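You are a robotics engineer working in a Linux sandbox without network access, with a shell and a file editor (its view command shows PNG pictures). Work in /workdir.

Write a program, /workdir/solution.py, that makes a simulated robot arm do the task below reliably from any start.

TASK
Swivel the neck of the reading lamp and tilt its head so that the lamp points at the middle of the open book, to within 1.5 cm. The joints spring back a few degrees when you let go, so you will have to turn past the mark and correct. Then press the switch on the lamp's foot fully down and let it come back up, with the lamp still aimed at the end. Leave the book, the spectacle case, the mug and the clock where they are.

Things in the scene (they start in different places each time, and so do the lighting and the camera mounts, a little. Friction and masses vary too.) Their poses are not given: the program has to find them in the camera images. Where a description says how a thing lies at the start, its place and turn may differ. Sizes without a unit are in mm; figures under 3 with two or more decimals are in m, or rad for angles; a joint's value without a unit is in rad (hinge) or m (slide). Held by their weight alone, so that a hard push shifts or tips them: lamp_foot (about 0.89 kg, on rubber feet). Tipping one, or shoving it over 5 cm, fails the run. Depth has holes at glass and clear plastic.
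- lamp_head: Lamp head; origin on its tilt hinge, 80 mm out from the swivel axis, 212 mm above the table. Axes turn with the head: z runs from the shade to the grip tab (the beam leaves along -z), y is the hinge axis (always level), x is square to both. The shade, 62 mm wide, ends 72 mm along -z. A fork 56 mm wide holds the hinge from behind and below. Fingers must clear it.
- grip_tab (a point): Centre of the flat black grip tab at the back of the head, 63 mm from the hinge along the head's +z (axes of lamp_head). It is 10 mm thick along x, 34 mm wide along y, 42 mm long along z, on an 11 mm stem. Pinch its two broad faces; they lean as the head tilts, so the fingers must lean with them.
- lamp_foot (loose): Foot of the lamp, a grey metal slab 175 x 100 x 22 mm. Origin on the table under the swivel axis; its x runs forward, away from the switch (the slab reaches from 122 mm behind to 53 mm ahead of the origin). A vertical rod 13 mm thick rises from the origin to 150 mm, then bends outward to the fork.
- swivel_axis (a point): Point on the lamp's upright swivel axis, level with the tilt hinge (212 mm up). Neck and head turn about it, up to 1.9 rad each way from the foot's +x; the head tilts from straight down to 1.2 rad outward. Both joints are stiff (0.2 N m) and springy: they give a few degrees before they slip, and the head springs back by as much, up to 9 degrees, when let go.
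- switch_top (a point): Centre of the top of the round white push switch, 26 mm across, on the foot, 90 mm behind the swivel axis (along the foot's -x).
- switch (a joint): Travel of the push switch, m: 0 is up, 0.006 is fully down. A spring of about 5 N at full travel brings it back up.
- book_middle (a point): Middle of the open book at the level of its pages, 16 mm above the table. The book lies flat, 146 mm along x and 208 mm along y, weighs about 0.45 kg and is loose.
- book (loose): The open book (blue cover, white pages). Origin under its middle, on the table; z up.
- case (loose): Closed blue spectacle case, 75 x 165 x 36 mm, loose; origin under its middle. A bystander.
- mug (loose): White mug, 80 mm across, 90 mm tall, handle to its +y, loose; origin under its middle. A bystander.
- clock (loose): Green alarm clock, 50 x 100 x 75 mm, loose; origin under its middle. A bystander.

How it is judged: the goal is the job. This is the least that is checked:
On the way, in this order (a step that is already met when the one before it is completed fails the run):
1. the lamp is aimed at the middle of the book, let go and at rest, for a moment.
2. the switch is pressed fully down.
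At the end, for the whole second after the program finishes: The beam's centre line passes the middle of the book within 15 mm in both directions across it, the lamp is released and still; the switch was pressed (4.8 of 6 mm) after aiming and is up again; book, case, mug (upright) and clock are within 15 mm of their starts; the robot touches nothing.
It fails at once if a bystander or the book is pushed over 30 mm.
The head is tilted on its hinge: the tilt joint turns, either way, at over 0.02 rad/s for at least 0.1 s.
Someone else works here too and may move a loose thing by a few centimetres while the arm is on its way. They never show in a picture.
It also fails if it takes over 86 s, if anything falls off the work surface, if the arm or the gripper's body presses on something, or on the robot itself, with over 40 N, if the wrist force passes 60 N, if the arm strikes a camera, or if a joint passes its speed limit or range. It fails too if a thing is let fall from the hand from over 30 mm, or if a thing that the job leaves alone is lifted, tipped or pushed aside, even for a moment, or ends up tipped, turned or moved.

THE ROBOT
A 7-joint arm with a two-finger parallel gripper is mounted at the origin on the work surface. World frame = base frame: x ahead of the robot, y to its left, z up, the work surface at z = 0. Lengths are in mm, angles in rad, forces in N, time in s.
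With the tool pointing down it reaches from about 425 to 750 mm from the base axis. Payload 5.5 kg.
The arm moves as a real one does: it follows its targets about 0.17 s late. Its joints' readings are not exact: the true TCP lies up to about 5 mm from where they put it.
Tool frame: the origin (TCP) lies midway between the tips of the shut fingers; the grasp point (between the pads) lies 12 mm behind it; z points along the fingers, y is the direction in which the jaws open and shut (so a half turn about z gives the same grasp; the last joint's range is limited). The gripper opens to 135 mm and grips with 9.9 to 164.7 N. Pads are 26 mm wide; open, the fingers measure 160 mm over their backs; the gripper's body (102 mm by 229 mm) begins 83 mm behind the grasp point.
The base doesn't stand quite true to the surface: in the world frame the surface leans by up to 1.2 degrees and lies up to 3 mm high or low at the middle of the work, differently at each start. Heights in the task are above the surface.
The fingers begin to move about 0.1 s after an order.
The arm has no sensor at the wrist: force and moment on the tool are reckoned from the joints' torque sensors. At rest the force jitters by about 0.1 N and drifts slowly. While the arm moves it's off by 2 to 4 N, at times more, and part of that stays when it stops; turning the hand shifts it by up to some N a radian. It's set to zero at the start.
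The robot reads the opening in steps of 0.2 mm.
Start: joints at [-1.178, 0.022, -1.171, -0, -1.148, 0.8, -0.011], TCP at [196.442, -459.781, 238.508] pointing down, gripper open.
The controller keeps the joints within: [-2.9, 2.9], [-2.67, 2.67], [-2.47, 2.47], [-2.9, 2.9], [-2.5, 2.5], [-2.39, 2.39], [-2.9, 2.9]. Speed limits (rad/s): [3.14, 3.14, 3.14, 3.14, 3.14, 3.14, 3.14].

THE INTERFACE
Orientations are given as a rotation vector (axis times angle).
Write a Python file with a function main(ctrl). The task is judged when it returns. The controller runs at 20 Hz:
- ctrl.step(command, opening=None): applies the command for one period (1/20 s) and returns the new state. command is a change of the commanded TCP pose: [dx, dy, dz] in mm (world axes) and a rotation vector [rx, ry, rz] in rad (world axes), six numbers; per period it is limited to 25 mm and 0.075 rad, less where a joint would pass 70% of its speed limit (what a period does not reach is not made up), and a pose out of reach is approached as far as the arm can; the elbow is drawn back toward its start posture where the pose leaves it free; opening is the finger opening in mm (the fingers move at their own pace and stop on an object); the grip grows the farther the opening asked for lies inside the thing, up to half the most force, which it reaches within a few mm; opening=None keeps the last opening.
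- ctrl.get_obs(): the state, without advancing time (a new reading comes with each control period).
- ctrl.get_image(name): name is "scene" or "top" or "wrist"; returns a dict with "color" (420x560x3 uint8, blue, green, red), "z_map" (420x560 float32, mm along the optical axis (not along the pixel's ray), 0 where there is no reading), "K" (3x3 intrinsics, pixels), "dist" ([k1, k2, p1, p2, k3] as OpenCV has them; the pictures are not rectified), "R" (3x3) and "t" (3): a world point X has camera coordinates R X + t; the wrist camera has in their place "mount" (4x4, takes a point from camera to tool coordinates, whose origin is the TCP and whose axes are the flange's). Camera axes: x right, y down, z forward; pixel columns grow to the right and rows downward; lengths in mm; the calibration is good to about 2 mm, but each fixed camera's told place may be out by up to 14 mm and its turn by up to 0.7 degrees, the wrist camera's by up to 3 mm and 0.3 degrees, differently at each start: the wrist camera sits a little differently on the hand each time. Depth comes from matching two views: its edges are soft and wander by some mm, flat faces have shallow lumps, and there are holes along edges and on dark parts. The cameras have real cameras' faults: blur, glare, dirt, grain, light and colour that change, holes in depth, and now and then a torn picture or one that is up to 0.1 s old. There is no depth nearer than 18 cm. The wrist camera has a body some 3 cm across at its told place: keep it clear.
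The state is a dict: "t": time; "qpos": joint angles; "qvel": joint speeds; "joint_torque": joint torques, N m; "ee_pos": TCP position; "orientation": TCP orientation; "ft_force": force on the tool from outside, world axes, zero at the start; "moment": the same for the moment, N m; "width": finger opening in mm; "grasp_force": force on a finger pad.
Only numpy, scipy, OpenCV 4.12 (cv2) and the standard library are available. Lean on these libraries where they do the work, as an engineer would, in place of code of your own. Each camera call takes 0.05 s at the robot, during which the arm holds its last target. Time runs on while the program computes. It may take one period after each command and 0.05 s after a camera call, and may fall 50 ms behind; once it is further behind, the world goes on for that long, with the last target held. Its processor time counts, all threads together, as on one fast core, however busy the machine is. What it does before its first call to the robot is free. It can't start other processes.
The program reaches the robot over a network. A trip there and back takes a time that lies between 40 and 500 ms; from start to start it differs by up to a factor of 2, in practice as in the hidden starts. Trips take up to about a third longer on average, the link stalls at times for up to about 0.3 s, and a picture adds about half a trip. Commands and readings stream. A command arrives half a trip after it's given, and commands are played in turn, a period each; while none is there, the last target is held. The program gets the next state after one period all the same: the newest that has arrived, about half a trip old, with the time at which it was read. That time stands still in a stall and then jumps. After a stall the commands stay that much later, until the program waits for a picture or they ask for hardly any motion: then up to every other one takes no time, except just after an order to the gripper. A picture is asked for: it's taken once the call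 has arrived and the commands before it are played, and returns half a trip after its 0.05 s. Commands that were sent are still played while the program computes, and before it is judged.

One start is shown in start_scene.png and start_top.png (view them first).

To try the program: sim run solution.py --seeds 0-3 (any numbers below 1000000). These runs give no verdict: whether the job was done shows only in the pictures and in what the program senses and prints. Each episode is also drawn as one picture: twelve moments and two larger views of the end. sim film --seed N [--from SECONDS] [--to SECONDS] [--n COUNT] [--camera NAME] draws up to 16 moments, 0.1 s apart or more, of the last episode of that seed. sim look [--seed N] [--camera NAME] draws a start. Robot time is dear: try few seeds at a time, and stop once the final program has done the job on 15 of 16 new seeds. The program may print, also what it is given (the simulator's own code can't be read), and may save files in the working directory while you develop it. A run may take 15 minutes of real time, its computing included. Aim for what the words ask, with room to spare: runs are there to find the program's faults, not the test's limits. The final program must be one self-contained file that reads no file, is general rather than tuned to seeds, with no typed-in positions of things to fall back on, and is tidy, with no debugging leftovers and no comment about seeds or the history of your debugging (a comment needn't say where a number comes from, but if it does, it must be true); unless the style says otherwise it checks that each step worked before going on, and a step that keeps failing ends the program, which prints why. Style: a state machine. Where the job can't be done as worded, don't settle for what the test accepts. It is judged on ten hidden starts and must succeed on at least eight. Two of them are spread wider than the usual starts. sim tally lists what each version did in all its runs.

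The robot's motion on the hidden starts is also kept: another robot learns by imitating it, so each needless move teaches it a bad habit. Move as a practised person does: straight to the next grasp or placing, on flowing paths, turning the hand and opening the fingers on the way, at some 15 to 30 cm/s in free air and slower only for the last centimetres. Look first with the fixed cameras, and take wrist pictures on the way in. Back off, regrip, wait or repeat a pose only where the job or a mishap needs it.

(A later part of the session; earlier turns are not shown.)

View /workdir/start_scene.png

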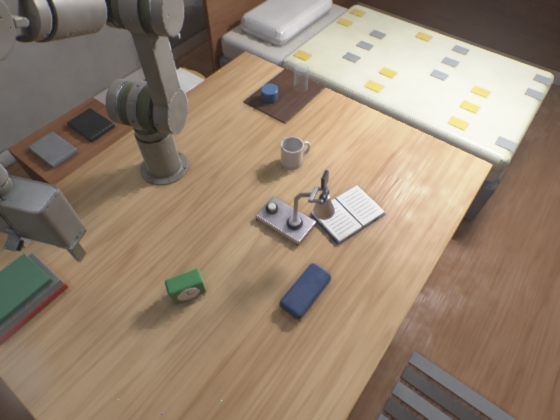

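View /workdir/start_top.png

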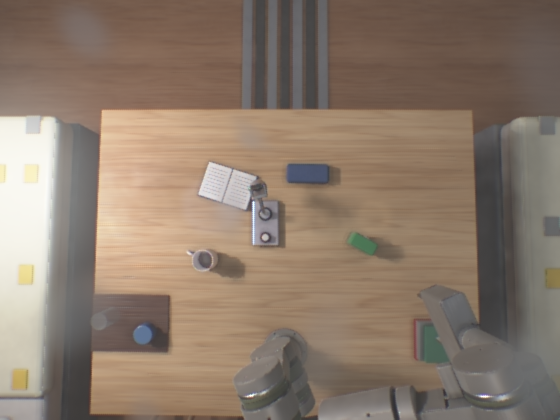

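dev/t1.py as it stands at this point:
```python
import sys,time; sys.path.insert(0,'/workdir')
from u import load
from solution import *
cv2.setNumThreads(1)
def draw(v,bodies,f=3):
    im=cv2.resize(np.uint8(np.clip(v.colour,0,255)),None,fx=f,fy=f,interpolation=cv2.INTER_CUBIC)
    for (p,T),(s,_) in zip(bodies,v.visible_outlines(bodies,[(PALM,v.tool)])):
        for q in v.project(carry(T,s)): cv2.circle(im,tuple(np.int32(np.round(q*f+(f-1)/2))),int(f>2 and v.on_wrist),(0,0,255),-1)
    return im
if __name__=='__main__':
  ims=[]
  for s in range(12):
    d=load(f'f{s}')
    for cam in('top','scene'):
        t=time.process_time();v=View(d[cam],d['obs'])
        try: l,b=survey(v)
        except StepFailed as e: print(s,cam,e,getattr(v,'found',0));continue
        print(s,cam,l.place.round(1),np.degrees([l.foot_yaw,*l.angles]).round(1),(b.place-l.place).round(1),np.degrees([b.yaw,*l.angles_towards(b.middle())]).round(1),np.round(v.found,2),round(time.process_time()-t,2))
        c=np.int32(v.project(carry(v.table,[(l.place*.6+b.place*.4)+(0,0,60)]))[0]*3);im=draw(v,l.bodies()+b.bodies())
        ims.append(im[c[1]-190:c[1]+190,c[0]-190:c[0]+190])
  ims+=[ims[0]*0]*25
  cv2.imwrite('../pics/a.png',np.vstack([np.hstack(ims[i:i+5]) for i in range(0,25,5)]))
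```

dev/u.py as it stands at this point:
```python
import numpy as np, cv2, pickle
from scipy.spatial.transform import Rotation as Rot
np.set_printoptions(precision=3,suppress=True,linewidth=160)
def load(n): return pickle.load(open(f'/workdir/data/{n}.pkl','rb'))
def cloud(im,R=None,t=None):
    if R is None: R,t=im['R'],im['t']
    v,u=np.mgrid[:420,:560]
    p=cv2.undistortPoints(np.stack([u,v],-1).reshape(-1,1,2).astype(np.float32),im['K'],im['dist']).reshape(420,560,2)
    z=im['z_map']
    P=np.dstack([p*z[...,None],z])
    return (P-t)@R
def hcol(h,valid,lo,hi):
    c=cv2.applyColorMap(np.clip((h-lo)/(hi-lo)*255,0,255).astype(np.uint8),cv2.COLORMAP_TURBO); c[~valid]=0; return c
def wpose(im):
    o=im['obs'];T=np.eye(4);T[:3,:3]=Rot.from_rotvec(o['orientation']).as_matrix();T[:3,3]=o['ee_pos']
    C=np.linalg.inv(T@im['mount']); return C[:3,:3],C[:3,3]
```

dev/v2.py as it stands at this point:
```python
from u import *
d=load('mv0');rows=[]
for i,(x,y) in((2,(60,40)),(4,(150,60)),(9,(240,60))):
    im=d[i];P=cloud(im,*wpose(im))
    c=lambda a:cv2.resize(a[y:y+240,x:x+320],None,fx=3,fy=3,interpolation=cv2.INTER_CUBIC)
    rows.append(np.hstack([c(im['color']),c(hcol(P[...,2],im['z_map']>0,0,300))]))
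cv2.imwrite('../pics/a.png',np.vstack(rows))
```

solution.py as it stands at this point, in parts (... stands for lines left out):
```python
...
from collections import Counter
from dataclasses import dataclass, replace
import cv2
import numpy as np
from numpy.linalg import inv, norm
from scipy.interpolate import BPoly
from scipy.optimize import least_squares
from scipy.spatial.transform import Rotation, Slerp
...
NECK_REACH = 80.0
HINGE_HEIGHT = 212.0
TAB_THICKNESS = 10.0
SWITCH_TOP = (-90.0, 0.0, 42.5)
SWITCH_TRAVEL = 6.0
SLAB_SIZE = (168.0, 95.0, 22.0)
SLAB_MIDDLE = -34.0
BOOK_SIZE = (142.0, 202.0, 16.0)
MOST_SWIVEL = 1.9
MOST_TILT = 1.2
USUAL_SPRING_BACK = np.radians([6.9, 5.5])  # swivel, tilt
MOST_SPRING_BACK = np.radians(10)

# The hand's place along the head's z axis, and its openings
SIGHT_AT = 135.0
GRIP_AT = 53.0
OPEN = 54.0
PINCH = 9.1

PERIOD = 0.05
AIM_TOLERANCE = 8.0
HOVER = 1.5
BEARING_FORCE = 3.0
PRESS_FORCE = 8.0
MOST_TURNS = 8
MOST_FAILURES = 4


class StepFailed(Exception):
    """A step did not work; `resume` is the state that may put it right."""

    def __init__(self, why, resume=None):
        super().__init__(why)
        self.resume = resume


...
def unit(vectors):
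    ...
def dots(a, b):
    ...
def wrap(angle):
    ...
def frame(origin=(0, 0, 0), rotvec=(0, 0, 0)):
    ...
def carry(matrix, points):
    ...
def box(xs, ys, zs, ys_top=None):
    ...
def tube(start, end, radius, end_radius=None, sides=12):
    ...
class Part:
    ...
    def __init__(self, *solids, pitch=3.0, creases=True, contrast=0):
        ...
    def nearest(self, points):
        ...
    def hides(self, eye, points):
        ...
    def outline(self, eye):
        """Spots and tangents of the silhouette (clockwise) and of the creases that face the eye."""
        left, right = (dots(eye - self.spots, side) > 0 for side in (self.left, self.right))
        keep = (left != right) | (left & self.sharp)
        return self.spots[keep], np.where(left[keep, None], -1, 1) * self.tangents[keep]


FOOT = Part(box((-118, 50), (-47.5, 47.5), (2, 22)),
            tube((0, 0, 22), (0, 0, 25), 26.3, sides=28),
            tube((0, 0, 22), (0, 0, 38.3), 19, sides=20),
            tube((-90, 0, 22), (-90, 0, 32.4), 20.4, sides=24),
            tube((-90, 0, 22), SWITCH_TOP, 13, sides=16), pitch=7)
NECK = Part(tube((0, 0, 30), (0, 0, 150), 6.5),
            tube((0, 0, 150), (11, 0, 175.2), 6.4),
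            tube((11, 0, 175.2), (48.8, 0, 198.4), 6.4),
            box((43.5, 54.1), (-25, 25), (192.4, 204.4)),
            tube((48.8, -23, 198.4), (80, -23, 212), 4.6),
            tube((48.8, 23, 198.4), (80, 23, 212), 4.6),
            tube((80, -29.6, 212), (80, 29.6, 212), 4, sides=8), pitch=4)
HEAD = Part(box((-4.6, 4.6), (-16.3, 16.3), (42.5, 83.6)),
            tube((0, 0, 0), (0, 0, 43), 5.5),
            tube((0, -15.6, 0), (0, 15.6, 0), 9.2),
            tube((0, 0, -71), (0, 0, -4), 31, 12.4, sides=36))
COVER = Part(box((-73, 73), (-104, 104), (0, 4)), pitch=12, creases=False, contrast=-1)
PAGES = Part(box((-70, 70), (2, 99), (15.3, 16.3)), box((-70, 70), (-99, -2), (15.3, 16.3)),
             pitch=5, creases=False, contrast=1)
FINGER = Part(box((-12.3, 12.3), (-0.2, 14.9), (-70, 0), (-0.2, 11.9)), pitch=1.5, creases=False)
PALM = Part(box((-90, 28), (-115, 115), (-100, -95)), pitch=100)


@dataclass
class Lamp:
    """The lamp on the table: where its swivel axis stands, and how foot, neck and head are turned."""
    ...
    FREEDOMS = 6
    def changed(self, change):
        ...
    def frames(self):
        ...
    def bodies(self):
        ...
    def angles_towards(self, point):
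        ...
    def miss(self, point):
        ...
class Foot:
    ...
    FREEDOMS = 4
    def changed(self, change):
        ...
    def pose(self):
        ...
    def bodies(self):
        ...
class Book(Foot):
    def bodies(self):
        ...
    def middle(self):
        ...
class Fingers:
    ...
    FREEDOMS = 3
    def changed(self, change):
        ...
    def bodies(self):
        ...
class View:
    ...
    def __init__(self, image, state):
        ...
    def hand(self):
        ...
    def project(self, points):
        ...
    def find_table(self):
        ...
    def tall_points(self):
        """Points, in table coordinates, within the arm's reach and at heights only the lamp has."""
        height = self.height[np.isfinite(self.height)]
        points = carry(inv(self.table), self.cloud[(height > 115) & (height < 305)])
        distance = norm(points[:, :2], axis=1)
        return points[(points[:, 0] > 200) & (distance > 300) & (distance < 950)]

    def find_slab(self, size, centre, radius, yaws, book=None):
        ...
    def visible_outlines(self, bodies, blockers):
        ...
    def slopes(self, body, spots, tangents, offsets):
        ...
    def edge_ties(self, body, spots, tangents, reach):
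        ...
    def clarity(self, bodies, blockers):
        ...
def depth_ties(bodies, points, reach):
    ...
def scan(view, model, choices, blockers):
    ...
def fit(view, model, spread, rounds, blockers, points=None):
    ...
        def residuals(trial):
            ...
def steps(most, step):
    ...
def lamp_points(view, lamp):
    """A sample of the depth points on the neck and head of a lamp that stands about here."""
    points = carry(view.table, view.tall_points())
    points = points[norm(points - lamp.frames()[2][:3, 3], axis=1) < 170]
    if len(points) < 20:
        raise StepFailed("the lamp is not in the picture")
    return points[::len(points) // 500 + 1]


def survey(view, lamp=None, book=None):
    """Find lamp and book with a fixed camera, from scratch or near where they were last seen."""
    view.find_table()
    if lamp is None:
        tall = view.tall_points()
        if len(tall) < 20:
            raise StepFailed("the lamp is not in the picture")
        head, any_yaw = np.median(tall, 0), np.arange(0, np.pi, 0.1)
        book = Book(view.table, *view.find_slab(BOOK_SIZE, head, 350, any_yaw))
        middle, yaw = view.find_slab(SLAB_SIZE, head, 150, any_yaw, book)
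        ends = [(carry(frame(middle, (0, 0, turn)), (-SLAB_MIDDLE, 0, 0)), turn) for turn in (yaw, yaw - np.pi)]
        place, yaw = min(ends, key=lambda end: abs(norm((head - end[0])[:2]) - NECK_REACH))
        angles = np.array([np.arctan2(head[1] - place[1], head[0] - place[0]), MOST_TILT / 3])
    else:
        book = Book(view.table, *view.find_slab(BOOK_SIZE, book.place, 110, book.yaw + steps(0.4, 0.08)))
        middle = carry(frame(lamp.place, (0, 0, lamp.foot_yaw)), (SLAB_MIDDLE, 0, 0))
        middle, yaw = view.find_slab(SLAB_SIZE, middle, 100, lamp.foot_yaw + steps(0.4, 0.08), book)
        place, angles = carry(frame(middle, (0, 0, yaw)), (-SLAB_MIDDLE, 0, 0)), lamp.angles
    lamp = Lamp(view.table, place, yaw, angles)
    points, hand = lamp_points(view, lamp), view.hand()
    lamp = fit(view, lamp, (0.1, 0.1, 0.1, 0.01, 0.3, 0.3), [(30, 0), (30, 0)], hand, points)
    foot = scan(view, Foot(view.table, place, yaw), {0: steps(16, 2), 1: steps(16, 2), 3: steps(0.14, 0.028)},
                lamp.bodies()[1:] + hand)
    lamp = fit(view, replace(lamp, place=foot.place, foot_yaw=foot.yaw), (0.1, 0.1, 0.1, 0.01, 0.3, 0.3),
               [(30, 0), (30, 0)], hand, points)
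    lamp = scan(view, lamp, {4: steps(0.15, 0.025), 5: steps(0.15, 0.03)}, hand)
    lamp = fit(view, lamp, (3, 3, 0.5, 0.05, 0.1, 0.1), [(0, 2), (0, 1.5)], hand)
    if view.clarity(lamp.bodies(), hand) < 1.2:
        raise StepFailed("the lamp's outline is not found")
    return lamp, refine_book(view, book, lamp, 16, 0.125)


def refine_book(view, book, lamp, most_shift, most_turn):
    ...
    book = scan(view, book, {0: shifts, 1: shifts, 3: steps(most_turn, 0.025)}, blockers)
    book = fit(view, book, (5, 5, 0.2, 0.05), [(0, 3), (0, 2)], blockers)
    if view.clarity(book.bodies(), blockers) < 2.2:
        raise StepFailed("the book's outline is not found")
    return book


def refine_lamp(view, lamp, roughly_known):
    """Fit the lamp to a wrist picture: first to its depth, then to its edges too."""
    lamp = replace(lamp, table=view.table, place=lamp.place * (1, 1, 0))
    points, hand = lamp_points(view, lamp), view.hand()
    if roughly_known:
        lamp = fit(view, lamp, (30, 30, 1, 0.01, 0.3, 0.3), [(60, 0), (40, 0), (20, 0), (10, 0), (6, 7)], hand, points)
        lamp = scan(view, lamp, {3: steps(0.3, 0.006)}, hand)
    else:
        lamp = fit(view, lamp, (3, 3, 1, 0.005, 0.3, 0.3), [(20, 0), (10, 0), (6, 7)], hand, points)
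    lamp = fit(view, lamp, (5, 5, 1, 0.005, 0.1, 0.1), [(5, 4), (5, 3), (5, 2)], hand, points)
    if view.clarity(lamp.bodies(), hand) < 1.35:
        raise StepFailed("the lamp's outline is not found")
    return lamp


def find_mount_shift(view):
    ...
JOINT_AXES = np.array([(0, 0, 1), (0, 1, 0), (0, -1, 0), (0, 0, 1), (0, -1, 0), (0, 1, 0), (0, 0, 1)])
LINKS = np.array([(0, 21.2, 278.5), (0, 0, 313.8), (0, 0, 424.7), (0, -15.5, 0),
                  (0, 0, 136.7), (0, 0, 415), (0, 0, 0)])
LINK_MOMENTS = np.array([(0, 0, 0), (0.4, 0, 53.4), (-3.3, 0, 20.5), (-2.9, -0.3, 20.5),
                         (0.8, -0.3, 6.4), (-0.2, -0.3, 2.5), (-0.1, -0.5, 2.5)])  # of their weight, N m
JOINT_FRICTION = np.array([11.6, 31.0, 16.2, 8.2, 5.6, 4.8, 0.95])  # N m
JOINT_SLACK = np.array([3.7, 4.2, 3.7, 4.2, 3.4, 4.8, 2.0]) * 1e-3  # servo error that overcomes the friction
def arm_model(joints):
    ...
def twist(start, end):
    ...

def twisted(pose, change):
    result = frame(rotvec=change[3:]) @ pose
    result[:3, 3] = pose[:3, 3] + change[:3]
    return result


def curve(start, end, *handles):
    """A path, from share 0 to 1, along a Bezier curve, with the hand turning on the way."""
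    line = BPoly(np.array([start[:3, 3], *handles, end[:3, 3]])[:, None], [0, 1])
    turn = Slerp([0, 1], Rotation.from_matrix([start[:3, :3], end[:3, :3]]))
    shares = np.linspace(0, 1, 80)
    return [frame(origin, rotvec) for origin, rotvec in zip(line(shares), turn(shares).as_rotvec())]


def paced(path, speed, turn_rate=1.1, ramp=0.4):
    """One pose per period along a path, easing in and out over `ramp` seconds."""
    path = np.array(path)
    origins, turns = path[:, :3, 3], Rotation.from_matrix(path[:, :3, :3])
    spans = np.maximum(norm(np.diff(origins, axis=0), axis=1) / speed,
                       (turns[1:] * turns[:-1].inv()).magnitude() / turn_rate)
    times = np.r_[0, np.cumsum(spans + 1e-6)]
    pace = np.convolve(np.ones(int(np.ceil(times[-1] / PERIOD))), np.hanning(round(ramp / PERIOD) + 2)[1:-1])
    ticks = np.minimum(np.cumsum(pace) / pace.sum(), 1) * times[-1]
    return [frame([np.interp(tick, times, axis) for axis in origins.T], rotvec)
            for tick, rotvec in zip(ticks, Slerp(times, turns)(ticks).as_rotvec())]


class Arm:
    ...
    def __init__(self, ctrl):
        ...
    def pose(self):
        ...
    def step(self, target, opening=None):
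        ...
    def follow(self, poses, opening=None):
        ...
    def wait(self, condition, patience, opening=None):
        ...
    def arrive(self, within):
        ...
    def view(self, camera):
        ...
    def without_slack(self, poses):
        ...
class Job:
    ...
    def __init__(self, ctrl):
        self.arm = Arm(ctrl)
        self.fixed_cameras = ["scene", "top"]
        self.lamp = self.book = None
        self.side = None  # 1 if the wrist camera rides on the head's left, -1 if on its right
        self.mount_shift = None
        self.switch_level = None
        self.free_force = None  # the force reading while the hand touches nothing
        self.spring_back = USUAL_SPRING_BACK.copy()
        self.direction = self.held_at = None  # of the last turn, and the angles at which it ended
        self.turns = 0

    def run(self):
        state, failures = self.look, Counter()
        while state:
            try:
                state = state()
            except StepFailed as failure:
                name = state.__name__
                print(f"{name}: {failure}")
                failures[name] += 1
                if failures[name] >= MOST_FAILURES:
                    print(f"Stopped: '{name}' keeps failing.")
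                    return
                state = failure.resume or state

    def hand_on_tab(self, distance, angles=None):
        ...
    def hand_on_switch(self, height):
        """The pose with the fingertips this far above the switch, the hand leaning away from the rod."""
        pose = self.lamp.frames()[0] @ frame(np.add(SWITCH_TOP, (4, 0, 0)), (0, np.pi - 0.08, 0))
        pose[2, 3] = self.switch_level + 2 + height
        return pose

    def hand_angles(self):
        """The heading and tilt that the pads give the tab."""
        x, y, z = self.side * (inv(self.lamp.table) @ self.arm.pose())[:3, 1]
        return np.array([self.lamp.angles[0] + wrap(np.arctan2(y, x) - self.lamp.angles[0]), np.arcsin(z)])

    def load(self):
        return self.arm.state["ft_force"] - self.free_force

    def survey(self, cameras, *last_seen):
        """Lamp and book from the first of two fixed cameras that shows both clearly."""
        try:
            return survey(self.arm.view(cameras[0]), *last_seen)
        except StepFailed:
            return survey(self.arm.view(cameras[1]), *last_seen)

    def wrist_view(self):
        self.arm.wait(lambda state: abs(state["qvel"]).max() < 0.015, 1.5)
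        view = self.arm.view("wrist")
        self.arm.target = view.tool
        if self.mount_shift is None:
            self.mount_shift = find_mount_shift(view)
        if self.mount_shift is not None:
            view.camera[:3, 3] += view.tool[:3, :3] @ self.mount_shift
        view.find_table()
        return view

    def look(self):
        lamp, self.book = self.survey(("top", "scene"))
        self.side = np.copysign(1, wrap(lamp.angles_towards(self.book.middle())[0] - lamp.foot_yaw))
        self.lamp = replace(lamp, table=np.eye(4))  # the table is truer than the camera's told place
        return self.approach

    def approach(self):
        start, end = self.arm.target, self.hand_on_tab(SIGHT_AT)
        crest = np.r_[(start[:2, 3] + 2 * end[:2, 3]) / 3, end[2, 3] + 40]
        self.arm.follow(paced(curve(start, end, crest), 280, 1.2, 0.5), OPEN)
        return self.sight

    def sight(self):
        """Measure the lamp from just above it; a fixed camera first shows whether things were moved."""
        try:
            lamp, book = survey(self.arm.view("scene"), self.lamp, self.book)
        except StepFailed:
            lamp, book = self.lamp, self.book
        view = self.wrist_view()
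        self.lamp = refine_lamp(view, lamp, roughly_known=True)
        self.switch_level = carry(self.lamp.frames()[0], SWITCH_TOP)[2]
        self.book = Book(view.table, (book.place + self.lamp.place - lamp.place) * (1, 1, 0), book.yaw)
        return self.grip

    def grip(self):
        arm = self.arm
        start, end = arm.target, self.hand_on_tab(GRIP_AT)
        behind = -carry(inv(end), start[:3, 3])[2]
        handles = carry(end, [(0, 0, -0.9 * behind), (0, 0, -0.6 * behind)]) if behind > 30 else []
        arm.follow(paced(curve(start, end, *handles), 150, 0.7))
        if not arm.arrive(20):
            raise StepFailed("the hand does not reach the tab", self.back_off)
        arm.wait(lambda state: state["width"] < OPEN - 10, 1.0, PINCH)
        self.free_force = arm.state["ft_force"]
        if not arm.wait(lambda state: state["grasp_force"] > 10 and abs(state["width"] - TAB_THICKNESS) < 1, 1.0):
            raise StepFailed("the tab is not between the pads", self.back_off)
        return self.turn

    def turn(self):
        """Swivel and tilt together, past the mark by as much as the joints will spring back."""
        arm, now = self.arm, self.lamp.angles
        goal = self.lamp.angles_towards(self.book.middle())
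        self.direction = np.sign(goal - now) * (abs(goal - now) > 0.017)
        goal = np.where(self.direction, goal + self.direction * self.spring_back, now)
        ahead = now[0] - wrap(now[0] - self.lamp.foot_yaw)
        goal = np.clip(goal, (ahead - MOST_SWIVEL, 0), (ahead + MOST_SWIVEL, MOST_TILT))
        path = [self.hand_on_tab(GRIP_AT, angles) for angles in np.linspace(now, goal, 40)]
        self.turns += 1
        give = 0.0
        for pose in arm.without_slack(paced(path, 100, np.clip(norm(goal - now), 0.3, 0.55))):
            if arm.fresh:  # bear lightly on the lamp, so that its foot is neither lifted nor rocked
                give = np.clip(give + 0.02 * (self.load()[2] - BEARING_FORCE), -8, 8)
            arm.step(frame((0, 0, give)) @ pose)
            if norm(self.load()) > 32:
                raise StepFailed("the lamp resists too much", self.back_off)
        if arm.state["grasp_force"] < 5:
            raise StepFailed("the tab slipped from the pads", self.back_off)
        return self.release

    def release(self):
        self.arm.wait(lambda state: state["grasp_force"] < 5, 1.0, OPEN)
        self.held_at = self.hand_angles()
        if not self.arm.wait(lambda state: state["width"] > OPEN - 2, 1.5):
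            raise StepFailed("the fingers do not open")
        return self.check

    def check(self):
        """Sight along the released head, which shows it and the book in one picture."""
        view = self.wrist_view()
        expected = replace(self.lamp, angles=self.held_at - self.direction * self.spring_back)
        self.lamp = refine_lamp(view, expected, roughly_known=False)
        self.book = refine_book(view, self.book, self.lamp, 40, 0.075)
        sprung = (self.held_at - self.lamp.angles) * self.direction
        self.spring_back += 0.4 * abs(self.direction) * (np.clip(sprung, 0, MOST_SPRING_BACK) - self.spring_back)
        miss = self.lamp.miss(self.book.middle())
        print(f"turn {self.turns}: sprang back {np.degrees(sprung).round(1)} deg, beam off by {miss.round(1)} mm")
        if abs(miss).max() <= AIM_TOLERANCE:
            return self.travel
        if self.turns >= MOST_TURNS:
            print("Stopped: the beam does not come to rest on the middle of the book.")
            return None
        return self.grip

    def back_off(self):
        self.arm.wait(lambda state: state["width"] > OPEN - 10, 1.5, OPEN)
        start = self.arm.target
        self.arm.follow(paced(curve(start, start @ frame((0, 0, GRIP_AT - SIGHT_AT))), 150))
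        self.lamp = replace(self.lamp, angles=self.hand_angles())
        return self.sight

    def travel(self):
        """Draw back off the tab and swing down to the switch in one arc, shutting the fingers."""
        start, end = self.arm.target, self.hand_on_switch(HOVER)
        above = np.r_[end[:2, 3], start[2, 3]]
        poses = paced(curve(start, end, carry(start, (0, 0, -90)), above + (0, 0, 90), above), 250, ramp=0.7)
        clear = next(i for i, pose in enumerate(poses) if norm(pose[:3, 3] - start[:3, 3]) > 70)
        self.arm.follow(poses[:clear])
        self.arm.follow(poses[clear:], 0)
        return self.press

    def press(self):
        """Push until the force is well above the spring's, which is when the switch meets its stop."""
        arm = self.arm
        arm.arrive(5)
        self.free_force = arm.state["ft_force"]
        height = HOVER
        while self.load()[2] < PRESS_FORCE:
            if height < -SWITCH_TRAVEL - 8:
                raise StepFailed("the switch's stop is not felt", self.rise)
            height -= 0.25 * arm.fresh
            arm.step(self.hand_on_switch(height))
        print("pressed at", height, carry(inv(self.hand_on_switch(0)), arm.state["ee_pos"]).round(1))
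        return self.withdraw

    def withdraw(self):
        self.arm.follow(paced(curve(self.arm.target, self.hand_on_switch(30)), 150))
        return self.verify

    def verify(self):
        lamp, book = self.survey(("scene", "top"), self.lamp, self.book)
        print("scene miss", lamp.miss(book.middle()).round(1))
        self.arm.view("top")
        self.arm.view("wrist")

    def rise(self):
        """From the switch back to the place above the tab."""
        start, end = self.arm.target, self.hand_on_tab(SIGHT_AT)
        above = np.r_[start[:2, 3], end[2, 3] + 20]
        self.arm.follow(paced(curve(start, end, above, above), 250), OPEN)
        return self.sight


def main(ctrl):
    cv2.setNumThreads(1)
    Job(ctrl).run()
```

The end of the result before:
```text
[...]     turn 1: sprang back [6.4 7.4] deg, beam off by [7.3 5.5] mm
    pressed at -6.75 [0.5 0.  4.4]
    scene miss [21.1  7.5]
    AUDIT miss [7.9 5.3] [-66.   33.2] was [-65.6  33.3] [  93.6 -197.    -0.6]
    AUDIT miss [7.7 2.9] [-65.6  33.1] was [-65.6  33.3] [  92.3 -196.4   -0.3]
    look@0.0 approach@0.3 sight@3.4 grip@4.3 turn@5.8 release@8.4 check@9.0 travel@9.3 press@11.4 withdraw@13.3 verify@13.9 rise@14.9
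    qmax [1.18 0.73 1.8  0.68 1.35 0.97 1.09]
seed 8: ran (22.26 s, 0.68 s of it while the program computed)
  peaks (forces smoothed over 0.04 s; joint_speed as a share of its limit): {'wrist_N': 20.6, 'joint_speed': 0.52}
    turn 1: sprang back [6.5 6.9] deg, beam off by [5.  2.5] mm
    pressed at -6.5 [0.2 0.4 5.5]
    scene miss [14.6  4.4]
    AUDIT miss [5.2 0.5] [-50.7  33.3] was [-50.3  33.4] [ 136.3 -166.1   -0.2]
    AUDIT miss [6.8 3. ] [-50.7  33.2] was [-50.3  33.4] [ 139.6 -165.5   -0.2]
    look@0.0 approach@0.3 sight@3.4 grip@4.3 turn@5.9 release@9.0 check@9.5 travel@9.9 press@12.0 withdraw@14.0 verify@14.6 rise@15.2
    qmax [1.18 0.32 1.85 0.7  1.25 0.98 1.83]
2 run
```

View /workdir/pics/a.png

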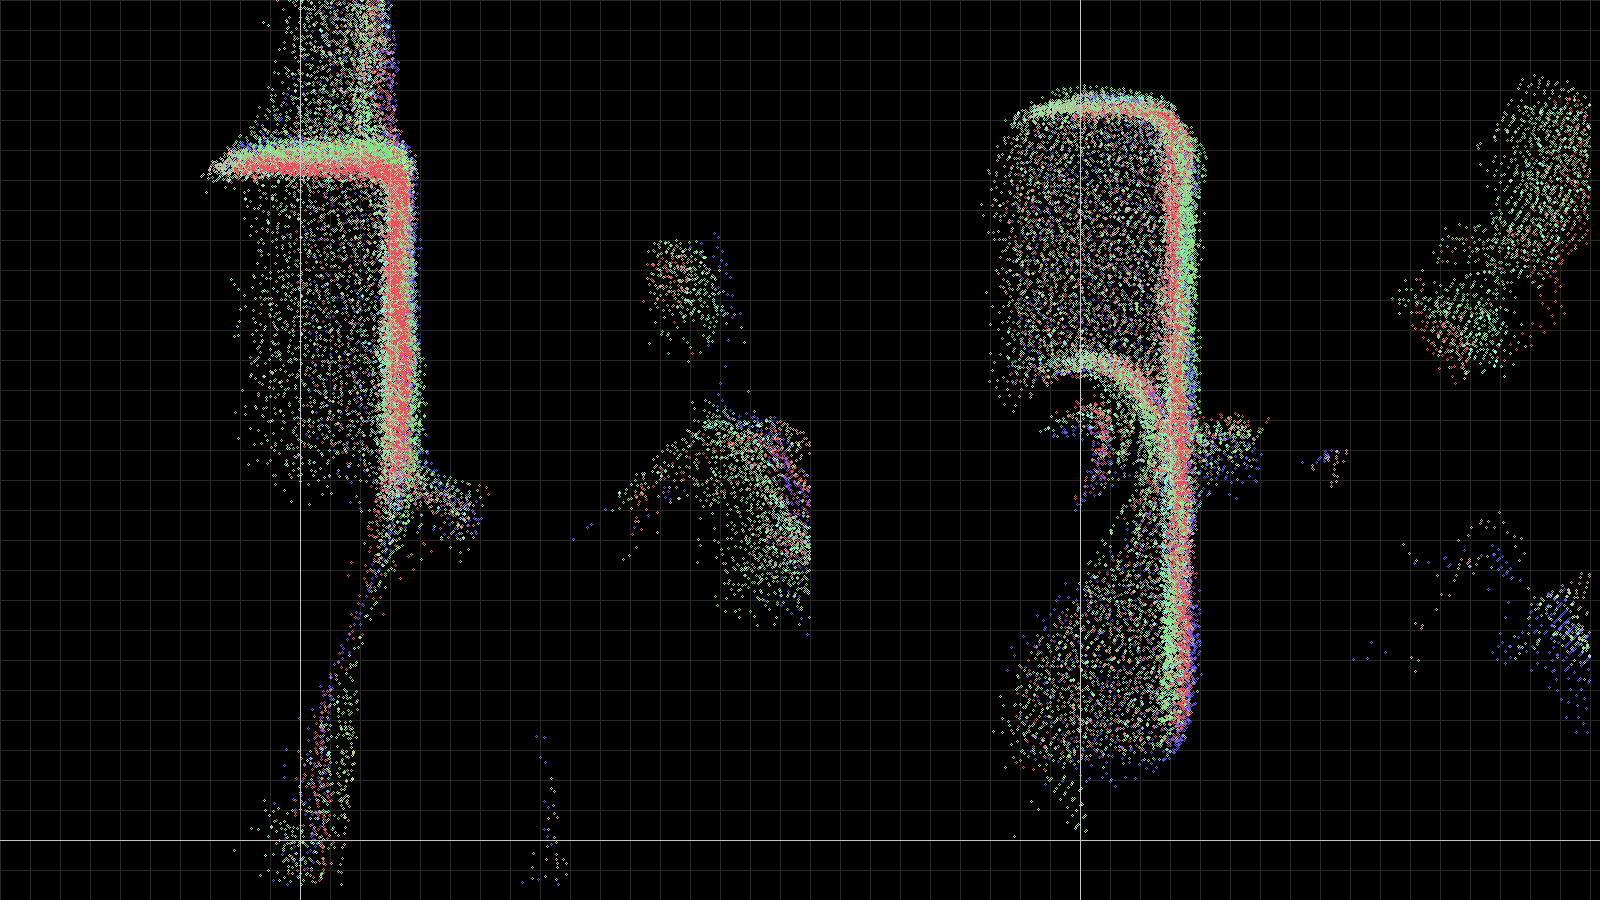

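```bash
cd /workdir; python3 - <<'E'
s=open('solution.py').read()
def rep(a,b):
    global s
    assert s.count(a)==1,(a,s.count(a)); s=s.replace(a,b)
def span(a,b,new):
    global s
    i=s.index(a);j=s.index(b,i);s=s[:i]+new+s[j:]
rep("box((-12.3, 12.3), (-0.2, 14.9), (-70, 0), (-0.2, 11.9))","box((-12.3, 12.3), (0, 15.1), (-70, 0), (0, 12.1))")
rep("[6.9, 5.5]","[6.6, 6.3]")
span("PERIOD = 0.05","class StepFailed",'''PERIOD = 0.05
AIM_TOLERANCE = 8.0
LATE_AIM_TOLERANCE = 11.0  # after several corrections
HOVER = 0.5  # height above the switch at which the slow push begins
BEARING_FORCE = 3.5  # N, downward on the tab while turning it
PRESS_FORCE = 8.0  # N, well above the switch's spring
MOST_TURNS = 8
MOST_FAILURES = 4


''')
span("def survey(view","def refine_lamp(",'''def survey(view, last_lamp=None, last_book=None):
    """Find lamp and book with a fixed camera, from scratch or near where they were last seen."""
    view.find_table()
    if last_lamp is None:
        head, any_yaw = np.median(view.tall_points(), 0), np.arange(0, np.pi, 0.1)
        book = Book(view.table, *view.find_slab(BOOK_SIZE, head, 350, any_yaw))
        middle, yaw = view.find_slab(SLAB_SIZE, head, 150, any_yaw, book)
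        ends = [(slab_point(middle, turn, -SLAB_MIDDLE), turn) for turn in (yaw, yaw - np.pi)]
        place, yaw = min(ends, key=lambda end: abs(norm((head - end[0])[:2]) - NECK_REACH))
        angles = np.array([np.arctan2(head[1] - place[1], head[0] - place[0]), MOST_TILT / 3])
    else:
        book = book_from_depth(view, last_book)
        middle = slab_point(last_lamp.place, last_lamp.foot_yaw, SLAB_MIDDLE)
        middle, yaw = view.find_slab(SLAB_SIZE, middle, 100, last_lamp.foot_yaw + steps(0.4, 0.08), book)
        place, angles = slab_point(middle, yaw, -SLAB_MIDDLE), last_lamp.angles
    lamp = Lamp(view.table, place, yaw, angles)
    points, hand = lamp_points(view, lamp), view.hand()
    joints_only = (0.1, 0.1, 0.1, 0.01, 0.3, 0.3)
    lamp = fit(view, lamp, joints_only, [(30, 0), (30, 0)], hand, points)
    foot = scan(view, Foot(view.table, place, yaw), {0: steps(16, 2), 1: steps(16, 2), 3: steps(0.14, 0.028)},
                lamp.bodies()[1:] + hand)
    lamp = replace(lamp, place=foot.place, foot_yaw=foot.yaw)
    lamp = fit(view, lamp, joints_only, [(30, 0), (30, 0)], hand, points)
    lamp = scan(view, lamp, {4: steps(0.15, 0.025), 5: steps(0.15, 0.03)}, hand)
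    lamp = fit(view, lamp, (3, 3, 0.5, 0.05, 0.1, 0.1), [(0, 2), (0, 1.5)], hand)
    require_lamp(view, lamp)
    return lamp, refine_book(view, [book], lamp)


def confirm(view, lamp, book):
    """Check with a fixed camera that the lamp still stands and points as it did, relative to the book."""
    view.find_table()
    lamp = replace(lamp, table=view.table, place=lamp.place * (1, 1, 0))
    seen = refine_book(view, [book_from_depth(view, book)], lamp)
    lamp = replace(lamp, place=lamp.place + seen.place - book.place)
    require_lamp(view, scan(view, lamp, {0: steps(7, 1), 1: steps(7, 1)}, view.hand()))


def require_lamp(view, lamp):
    if view.clarity(lamp.bodies(), view.hand()) < 1.33:
        raise StepFailed("the lamp's outline is not where it should be")


def slab_point(origin, yaw, ahead):
    return carry(frame(origin, (0, 0, yaw)), (ahead, 0, 0))


def book_from_depth(view, last_book):
    return Book(view.table, *view.find_slab(BOOK_SIZE, last_book.place, 100, last_book.yaw + steps(0.4, 0.08)))


def refine_book(view, guesses, lamp):
    """Fit the book to the colour edges around each guess, and keep the clearest."""
    blockers = lamp.bodies() + view.hand()
    books = []
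    for guess in guesses:
        book = Book(view.table, guess.place * (1, 1, 0), guess.yaw)
        book = scan(view, book, {0: steps(24, 2), 1: steps(24, 2), 3: steps(0.125, 0.025)}, blockers)
        books.append(fit(view, book, (5, 5, 0.2, 0.05), [(0, 3), (0, 2)], blockers))
    clarities = [view.clarity(book.bodies(), blockers) for book in books]
    if max(clarities) < 2.2:
        raise StepFailed("the book's outline is not found")
    return books[np.argmax(clarities)]


''')
rep('''    if view.clarity(lamp.bodies(), hand) < 1.35:
        raise StepFailed("the lamp's outline is not found")
''','''    require_lamp(view, lamp)
''')
rep('''        lamp = fit(view, lamp, (30, 30, 1, 0.01, 0.3, 0.3), [(60, 0), (40, 0), (20, 0), (10, 0), (6, 7)], hand, points)
''','''        lamp = fit(view, lamp, (50, 50, 1, 0.01, 0.02, 0.02), [(90, 0), (60, 0)], hand, points)
        lamp = fit(view, lamp, (30, 30, 1, 0.01, 0.3, 0.3), [(30, 0), (20, 0), (10, 0), (6, 7)], hand, points)
''')
rep('''        return points[(points[:, 0] > 200) & (distance > 300) & (distance < 950)]
''','''        points = points[(points[:, 0] > 200) & (distance > 300) & (distance < 950)]
        if len(points) < 15:
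            raise StepFailed("the lamp is not in the picture")
        return points
''')
rep('''    if len(points) < 20:
        raise StepFailed("the lamp is not in the picture")
    return points[::''','''    if len(points) < 15:
        raise StepFailed("the lamp is not where it was")
    return points[::''')
span("def curve(","def paced(",'''def curve(start, end, *handles):
    """Poses along a Bezier curve, with the hand turning on the way."""
    shares = np.linspace(0, 1, 80)
    origins = BPoly(np.array([start[:3, 3], *handles, end[:3, 3]])[:, None], [0, 1])(shares)
    turn = twist(start, end)[3:]
    # In a wide turn the camera must swing past the base, or the last joint would run out of range.
    if norm(turn) > 2 and carry(frame(rotvec=turn / 2), start[:3, 0])[:2] @ origins[:, :2].mean(0) > 0:
        turn -= 2 * np.pi * unit(turn)
    return [twisted(start, np.r_[origin - start[:3, 3], share * turn]) for origin, share in zip(origins, shares)]


''')
rep('''        self.fixed_cameras = ["scene", "top"]
''','')
rep('''        self.turns = 0

''','''        self.turns = 0
        self.pressed = False

''')
rep("(0, np.pi - 0.08, 0)","(0, np.pi - 0.11, 0)")
span("    def survey(self","    def wrist_view",'''    def aimed(self):
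        tolerance = AIM_TOLERANCE if self.turns < 4 else LATE_AIM_TOLERANCE
        return norm(self.lamp.miss(self.book.middle())) <= tolerance

    def with_fixed_camera(self, measure, *known):
        """Measure in the scene camera's picture or, if that fails, in the top camera's."""
        try:
            return measure(self.arm.view("scene"), *known)
        except StepFailed:
            return measure(self.arm.view("top"), *known)

''')
span("    def look(self","    def grip(self",'''    def look(self):
        lamp, self.book = self.with_fixed_camera(survey)
        self.side = np.copysign(1, wrap(lamp.angles_towards(self.book.middle())[0] - lamp.foot_yaw))
        self.lamp = replace(lamp, table=np.eye(4))  # the table's place is better known than the camera's
        return self.approach

    def approach(self):
        start, end = self.arm.target, self.hand_on_tab(SIGHT_AT)
        crest = np.r_[(start[:2, 3] + 2 * end[:2, 3]) / 3, end[2, 3] + 0.07 * norm((end - start)[:3, 3])]
        self.arm.follow(paced(curve(start, end, crest), 280, 1.2, 0.5), OPEN)
        return self.sight

    def sight(self):
        """Measure the lamp from just above it. While the arm settles, look whether things were moved."""
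        try:
            lamp, book = survey(self.arm.view("scene"), self.lamp, self.book)
        except StepFailed:
            lamp, book = self.lamp, self.book
        try:
            self.lamp = refine_lamp(self.wrist_view(), lamp, roughly_known=True)
        except StepFailed as failure:
            raise StepFailed(str(failure), self.look) from failure
        self.book = Book(self.lamp.table, (book.place + self.lamp.place - lamp.place) * (1, 1, 0), book.yaw)
        self.switch_level = carry(self.lamp.frames()[0], SWITCH_TOP)[2]
        if norm((self.hand_on_tab(SIGHT_AT) - self.arm.target)[:3, 3]) > 60:
            raise StepFailed("the lamp is no longer under the hand", self.approach)
        if self.turns and self.aimed():
            return self.finish if self.pressed else self.travel
        return self.grip

''')
rep('''    def grip(self):
''','''    def grip(self):
        """Slide the pads in beside the tab, and close them as the hand arrives."""
''')
rep('''        self.turns += 1
''','''        self.turns += 1
        self.pressed = False
''')
span("    def check(self","    def back_off",'''    def check(self):
        """Sight along the released head, which shows it and the book in one picture."""
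        expected = replace(self.lamp, angles=self.held_at - self.direction * self.spring_back)
        try:
            view = self.wrist_view()
            self.lamp = refine_lamp(view, expected, roughly_known=False)
            self.book = refine_book(view, [self.book, book_from_depth(view, self.book)], self.lamp)
        except StepFailed as failure:
            raise StepFailed(str(failure), self.back_off if self.failures["check"] else self.check) from failure
        sprung = np.clip((self.held_at - self.lamp.angles) * self.direction, 0, MOST_SPRING_BACK)
        self.spring_back += 0.4 * abs(self.direction) * (sprung - self.spring_back)
        print(f"Turn {self.turns}: the joints sprang back {np.degrees(sprung).round(1)} degrees; "
              f"the beam is off by {self.lamp.miss(self.book.middle()).round(1)} mm.")
        if self.aimed():
            return self.travel
        if self.turns >= MOST_TURNS:
            print("Stopped: the beam does not come to rest on the middle of the book.")
            return None
        return self.grip

''')
span("    def back_off","    def travel","")
span("    def press(self","    def rise",'''    def press(self):
        """Push slowly until the force says that the switch has met its stop."""
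        arm = self.arm
        arm.arrive(5)
        self.free_force = arm.state["ft_force"]
        height = HOVER
        while self.load()[2] < PRESS_FORCE:
            if height < -SWITCH_TRAVEL - 6.5:
                raise StepFailed("the switch's stop is not felt", self.rise)
            lead = arm.state["ee_pos"][2] - arm.target[2, 3]  # becomes force at the stop
            height -= 0.3 if arm.fresh and lead < 1.6 else 0.03
            arm.step(self.hand_on_switch(height))
        return self.withdraw

    def withdraw(self):
        """Lift off the switch. The arm lags, so a real stop shows as a further rise in force."""
        arm, peak = self.arm, 0.0
        for pose in paced(curve(frame((0, 0, 1)) @ arm.target, self.hand_on_switch(30)), 150):
            arm.step(pose)
            peak = max(peak, self.load()[2])
        if not arm.arrive(10) or arm.state["grasp_force"] > 0.3:
            raise StepFailed("the fingers do not come free of the switch", self.rise)
        if peak < PRESS_FORCE + 2:
            raise StepFailed("the switch was not fully down", self.lower)
        self.pressed = True
        return self.verify

    def verify(self):
        try:
            self.with_fixed_camera(confirm, self.lamp, self.book)
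        except StepFailed as failure:
            raise StepFailed(str(failure), self.rise) from failure
        return self.finish

    def finish(self):
        print("Done: the lamp points at the book and its switch was pressed.")

    # The states below are entered only after a step has failed.

    def back_off(self):
        """Let go and draw back to the place above the tab."""
        self.arm.step(self.arm.pose(), OPEN)
        self.arm.wait(lambda state: state["width"] > OPEN - 10, 1.5)
        start = self.arm.target
        self.arm.follow(paced(curve(start, start @ frame((0, 0, GRIP_AT - SIGHT_AT))), 150))
        self.lamp = replace(self.lamp, angles=self.hand_angles())
        return self.sight

    def lower(self):
        self.arm.follow(paced(curve(self.arm.target, self.hand_on_switch(HOVER)), 100))
        return self.press

''')
rep("        self.arm.step(self.arm.pose(), OPEN)\n        self.arm.wait(lambda state: state[\"width\"] > OPEN - 10, 1.5)","        self.arm.wait(lambda state: state[\"width\"] > OPEN - 10, 1.5, OPEN)")
rep("        self.pressed = False\n\n    def run","        self.pressed = False\n        self.failures = Counter()\n\n    def run")
rep("state, failures = self.look, Counter()","state = self.look")
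rep("                failures[name] += 1\n                if failures","                self.failures[name] += 1\n                if self.failures")
rep(' or arm.state["grasp_force"] > 0.3:',':')
open('solution.py','w').write(s)
E
cd dev; cat > rob.py <<'E'
from t1 import *
np.set_printoptions(suppress=True,linewidth=200,precision=1)
rng=np.random.default_rng(0)
def off(r):
    a=rng.uniform(0,7);return np.array([np.cos(a),np.sin(a),0])*r
def tr(f):
    try: return f()
    except StepFailed: return np.nan
for s in sys.argv[1].split(','):
    L=load('r'+s);I={}
    for n,st,im,o in L['ims']: I.setdefault((st,n),(im,o))
    M={}
    for m in L['marks']: M.setdefault(m[0],m)
    v=View(*I['sight','wrist']);sh=find_mount_shift(v)
    def wv(k):
        v=View(*I[k,'wrist']);v.camera[:3,3]+=v.tool[:3,:3]@sh;v.find_table();return v
    v=wv('sight');l=refine_lamp(v,Lamp(**M['grip'][3]),True)
    e1=[tr(lambda:norm((refine_lamp(v,l.changed(np.r_[off(rng.uniform(20,60)),rng.uniform(-.2,.2,3)]),True).place-l.place))) for _ in range(8)]
    vs=View(*I['sight','scene']);ls,bs=survey(vs,l,Book(**M['grip'][4]))
    e2=[tr(lambda:(lambda a,b:norm(a.place-ls.place)+norm(b.place-bs.place))(*survey(vs,ls.changed(np.r_[off(55),[rng.uniform(-.25,.25)]*2,0]),bs.changed(np.r_[off(55),rng.uniform(-.25,.25)])))) for _ in range(4)]
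    e2.append(tr(lambda:norm(survey(vs)[0].place-ls.place)))
    v=wv('check');m=next(m for m in L['marks'] if m[2]>=I['check','wrist'][1]['t']);l=refine_lamp(v,Lamp(**m[3]),False);b=refine_book(v,[Book(**m[4])],l)
    def f():
        g=b.changed(np.r_[off(rng.uniform(20,60)),rng.uniform(-.25,.25)]);return norm(refine_book(v,[g,book_from_depth(v,g)],l).place-b.place)
    e3=[tr(f) for _ in range(8)]
    e4=[tr(lambda:norm(refine_lamp(v,l.changed(np.r_[off(8),0,rng.uniform(-.08,.08,2)]),False).miss(b.middle())-l.miss(b.middle()))) for _ in range(6)]
    l=Lamp(**M['verify'][3]);b=Book(**M['verify'][4]);c=[]
    for cam in('scene','top'):
      if ('verify',cam) in I:
        v=View(*I['verify',cam]);c.append((tr(lambda:confirm(v,l,b)) is None,sum(tr(lambda:confirm(v,l,b.changed(np.r_[off(25),0]))) is None for _ in range(8))))
    print(s,sh,'lamp',np.array(e1),'scene',np.array(e2),'book',np.array(e3),'chk',np.array(e4),c)
E
export OMP_NUM_THREADS=1 OPENBLAS_NUM_THREADS=1; for k in 1,2,3 4,5,6 7,8,9 10,11; do python3 rob.py $k & done; wait
cat > df.py <<'E'
from u import *
import sys
o=[]
for s in sys.argv[1].split(','):
    L=load('r'+s);c=L['ims'][0][0];a=L['ims'][0][2]['color'];b=[i for i in L['ims'] if i[0]==c][-1][2]['color']
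    g=lambda x:np.uint8(np.clip(x[...,2]*(170/np.median(x[...,2])),0,255));o.append(np.dstack([g(a),g(a),g(b)])[80:400,100:460])
o+=[o[0]*0]*3
cv2.imwrite('../pics/a.png',np.vstack([np.hstack(o[i:i+4]) for i in range(0,len(o)-3,4)]))
E
python3 df.py 1,2,3,4,5,6,7,8,9,10,11
```

View /workdir/pics/a.png

```text
10 [ 1.4  2.1 -1.1] lamp [0.1 0.4 nan 0.7 0.1 0.1 0.1 0.3] scene [0.3 0.1 0.3 0.2 0.2] book [0.1 0.2 0.1 0.  0.2 0.1 0.1 0. ] chk [0.1 0.1 0.  0.1 0.  0.1] [(True, 0), (True, 0)]
11 [ 2.3 -0.9  0.1] lamp [0.2 0.  0.1 0.5 0.  0.5 0.1 0.1] scene [0.1 0.2 0.3 0.2 0.1] book [ 0.8  0.1  0.1  0.1  0.1  0.1  0.1 49. ] chk [ 0.2  0.  14.2  0.   0.2  0.1] [(True, 0), (True, 0)]
7 [-0.   0.8  0.9] lamp [0.  4.2 0.5 0.  0.1 0.1 2.3 1.8] scene [0.3 0.1 0.1 0.6 0.3] book [24.7  1.1  0.1  2.1  0.7  0.7 23.3  1.9] chk [0.1 0.  0.  0.  0.  0.1] [(True, 2), (True, 0)]
8 [0.6 1.1 1.3] lamp [0.1 0.1 0.1 0.4 0.1 0.5 0.1 0.4] scene [0.5 1.1 0.1 0.5 0.2] book [23.5  0.1  0.1 23.5  0.1  0.1  0.1  0.1] chk [0.  0.1 9.5 0.1 0.1 0.1] [(True, 0), (True, 0)]
9 [-0.2 -1.2  1.3] lamp [0.1 0.1 0.2 0.1 0.1 1.  0.1 0.1] scene [0.4 0.2 0.3 0.3 0.1] book [ 0.1  0.1 23.5  0.1  0.2  0.3  0.   0.1] chk [ 0.  16.7  0.   3.8  0.1  0. ] [(True, 0), (True, 0)]
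1 [1.1 2.2 0.7] lamp [0.3 0.  0.1 0.  0.  0.1 2.1 0.3] scene [0.  0.1 0.1 0.6 0. ] book [ 0.1  0.   0.1  1.7  0.1  0.  26.   0. ] chk [0.2 0.1 0.1 0.1 0.2 0.1] [(True, 0), (True, 0)]
2 [ 2.2 -0.3 -0.2] lamp [0.  nan 0.3 0.  0.1 0.  0.  0. ] scene [0.2 0.2 0.2 0.2 0.1] book [23.5  0.1  0.1  0.2  0.   0.1  0.  26.2] chk [0.1 0.1 0.1 0.1 0.  0. ] [(True, 0), (True, 0)]
3 [-0.2  0.1  1.1] lamp [0.  0.  0.6 0.  0.  3.8 0.  0. ] scene [0.2 0.3 0.2 0.1 0.1] book [3.9 1.3 3.9 1.6 0.2 3.9 3.9 0.1] chk [0.  0.1 0.  0.  0.2 0. ] [(True, 0), (True, 0)]
4 [-0.6 -0.  -2.7] lamp [0.1 0.  0.  0.  0.  0.1 nan nan] scene [0.1 0.2 0.2 0.3 0.1] book [0.2 0.4 0.2 0.2 0.2 0.2 0.1 0.1] chk [0.  0.1 0.  0.  0.1 0.1] [(True, 0), (True, 0)]
5 [-2.  -0.6 -2.2] lamp [0.1 4.6 3.3 0.  0.  0.  0.  0. ] scene [0.2 0.4 0.2 0.2 0.2] book [35.1 35.1  7.1 35.1  7.2  7.1 54.5  7.2] chk [0.  0.1 0.1 0.1 0.1 0. ] [(True, 0), (True, 0)]
6 [-0.1 -0.8  2.3] lamp [0.1 0.1 0.4 0.1 0.1 0.6 0.4 0. ] scene [0.9 0.1 0.2 0.1 0.1] book [0.1 0.  0.  0.  0.  0.1 0.  0. ] chk [0.  0.1 0.1 0.  0.2 0. ] [(True, 0), (True, 0)]
```

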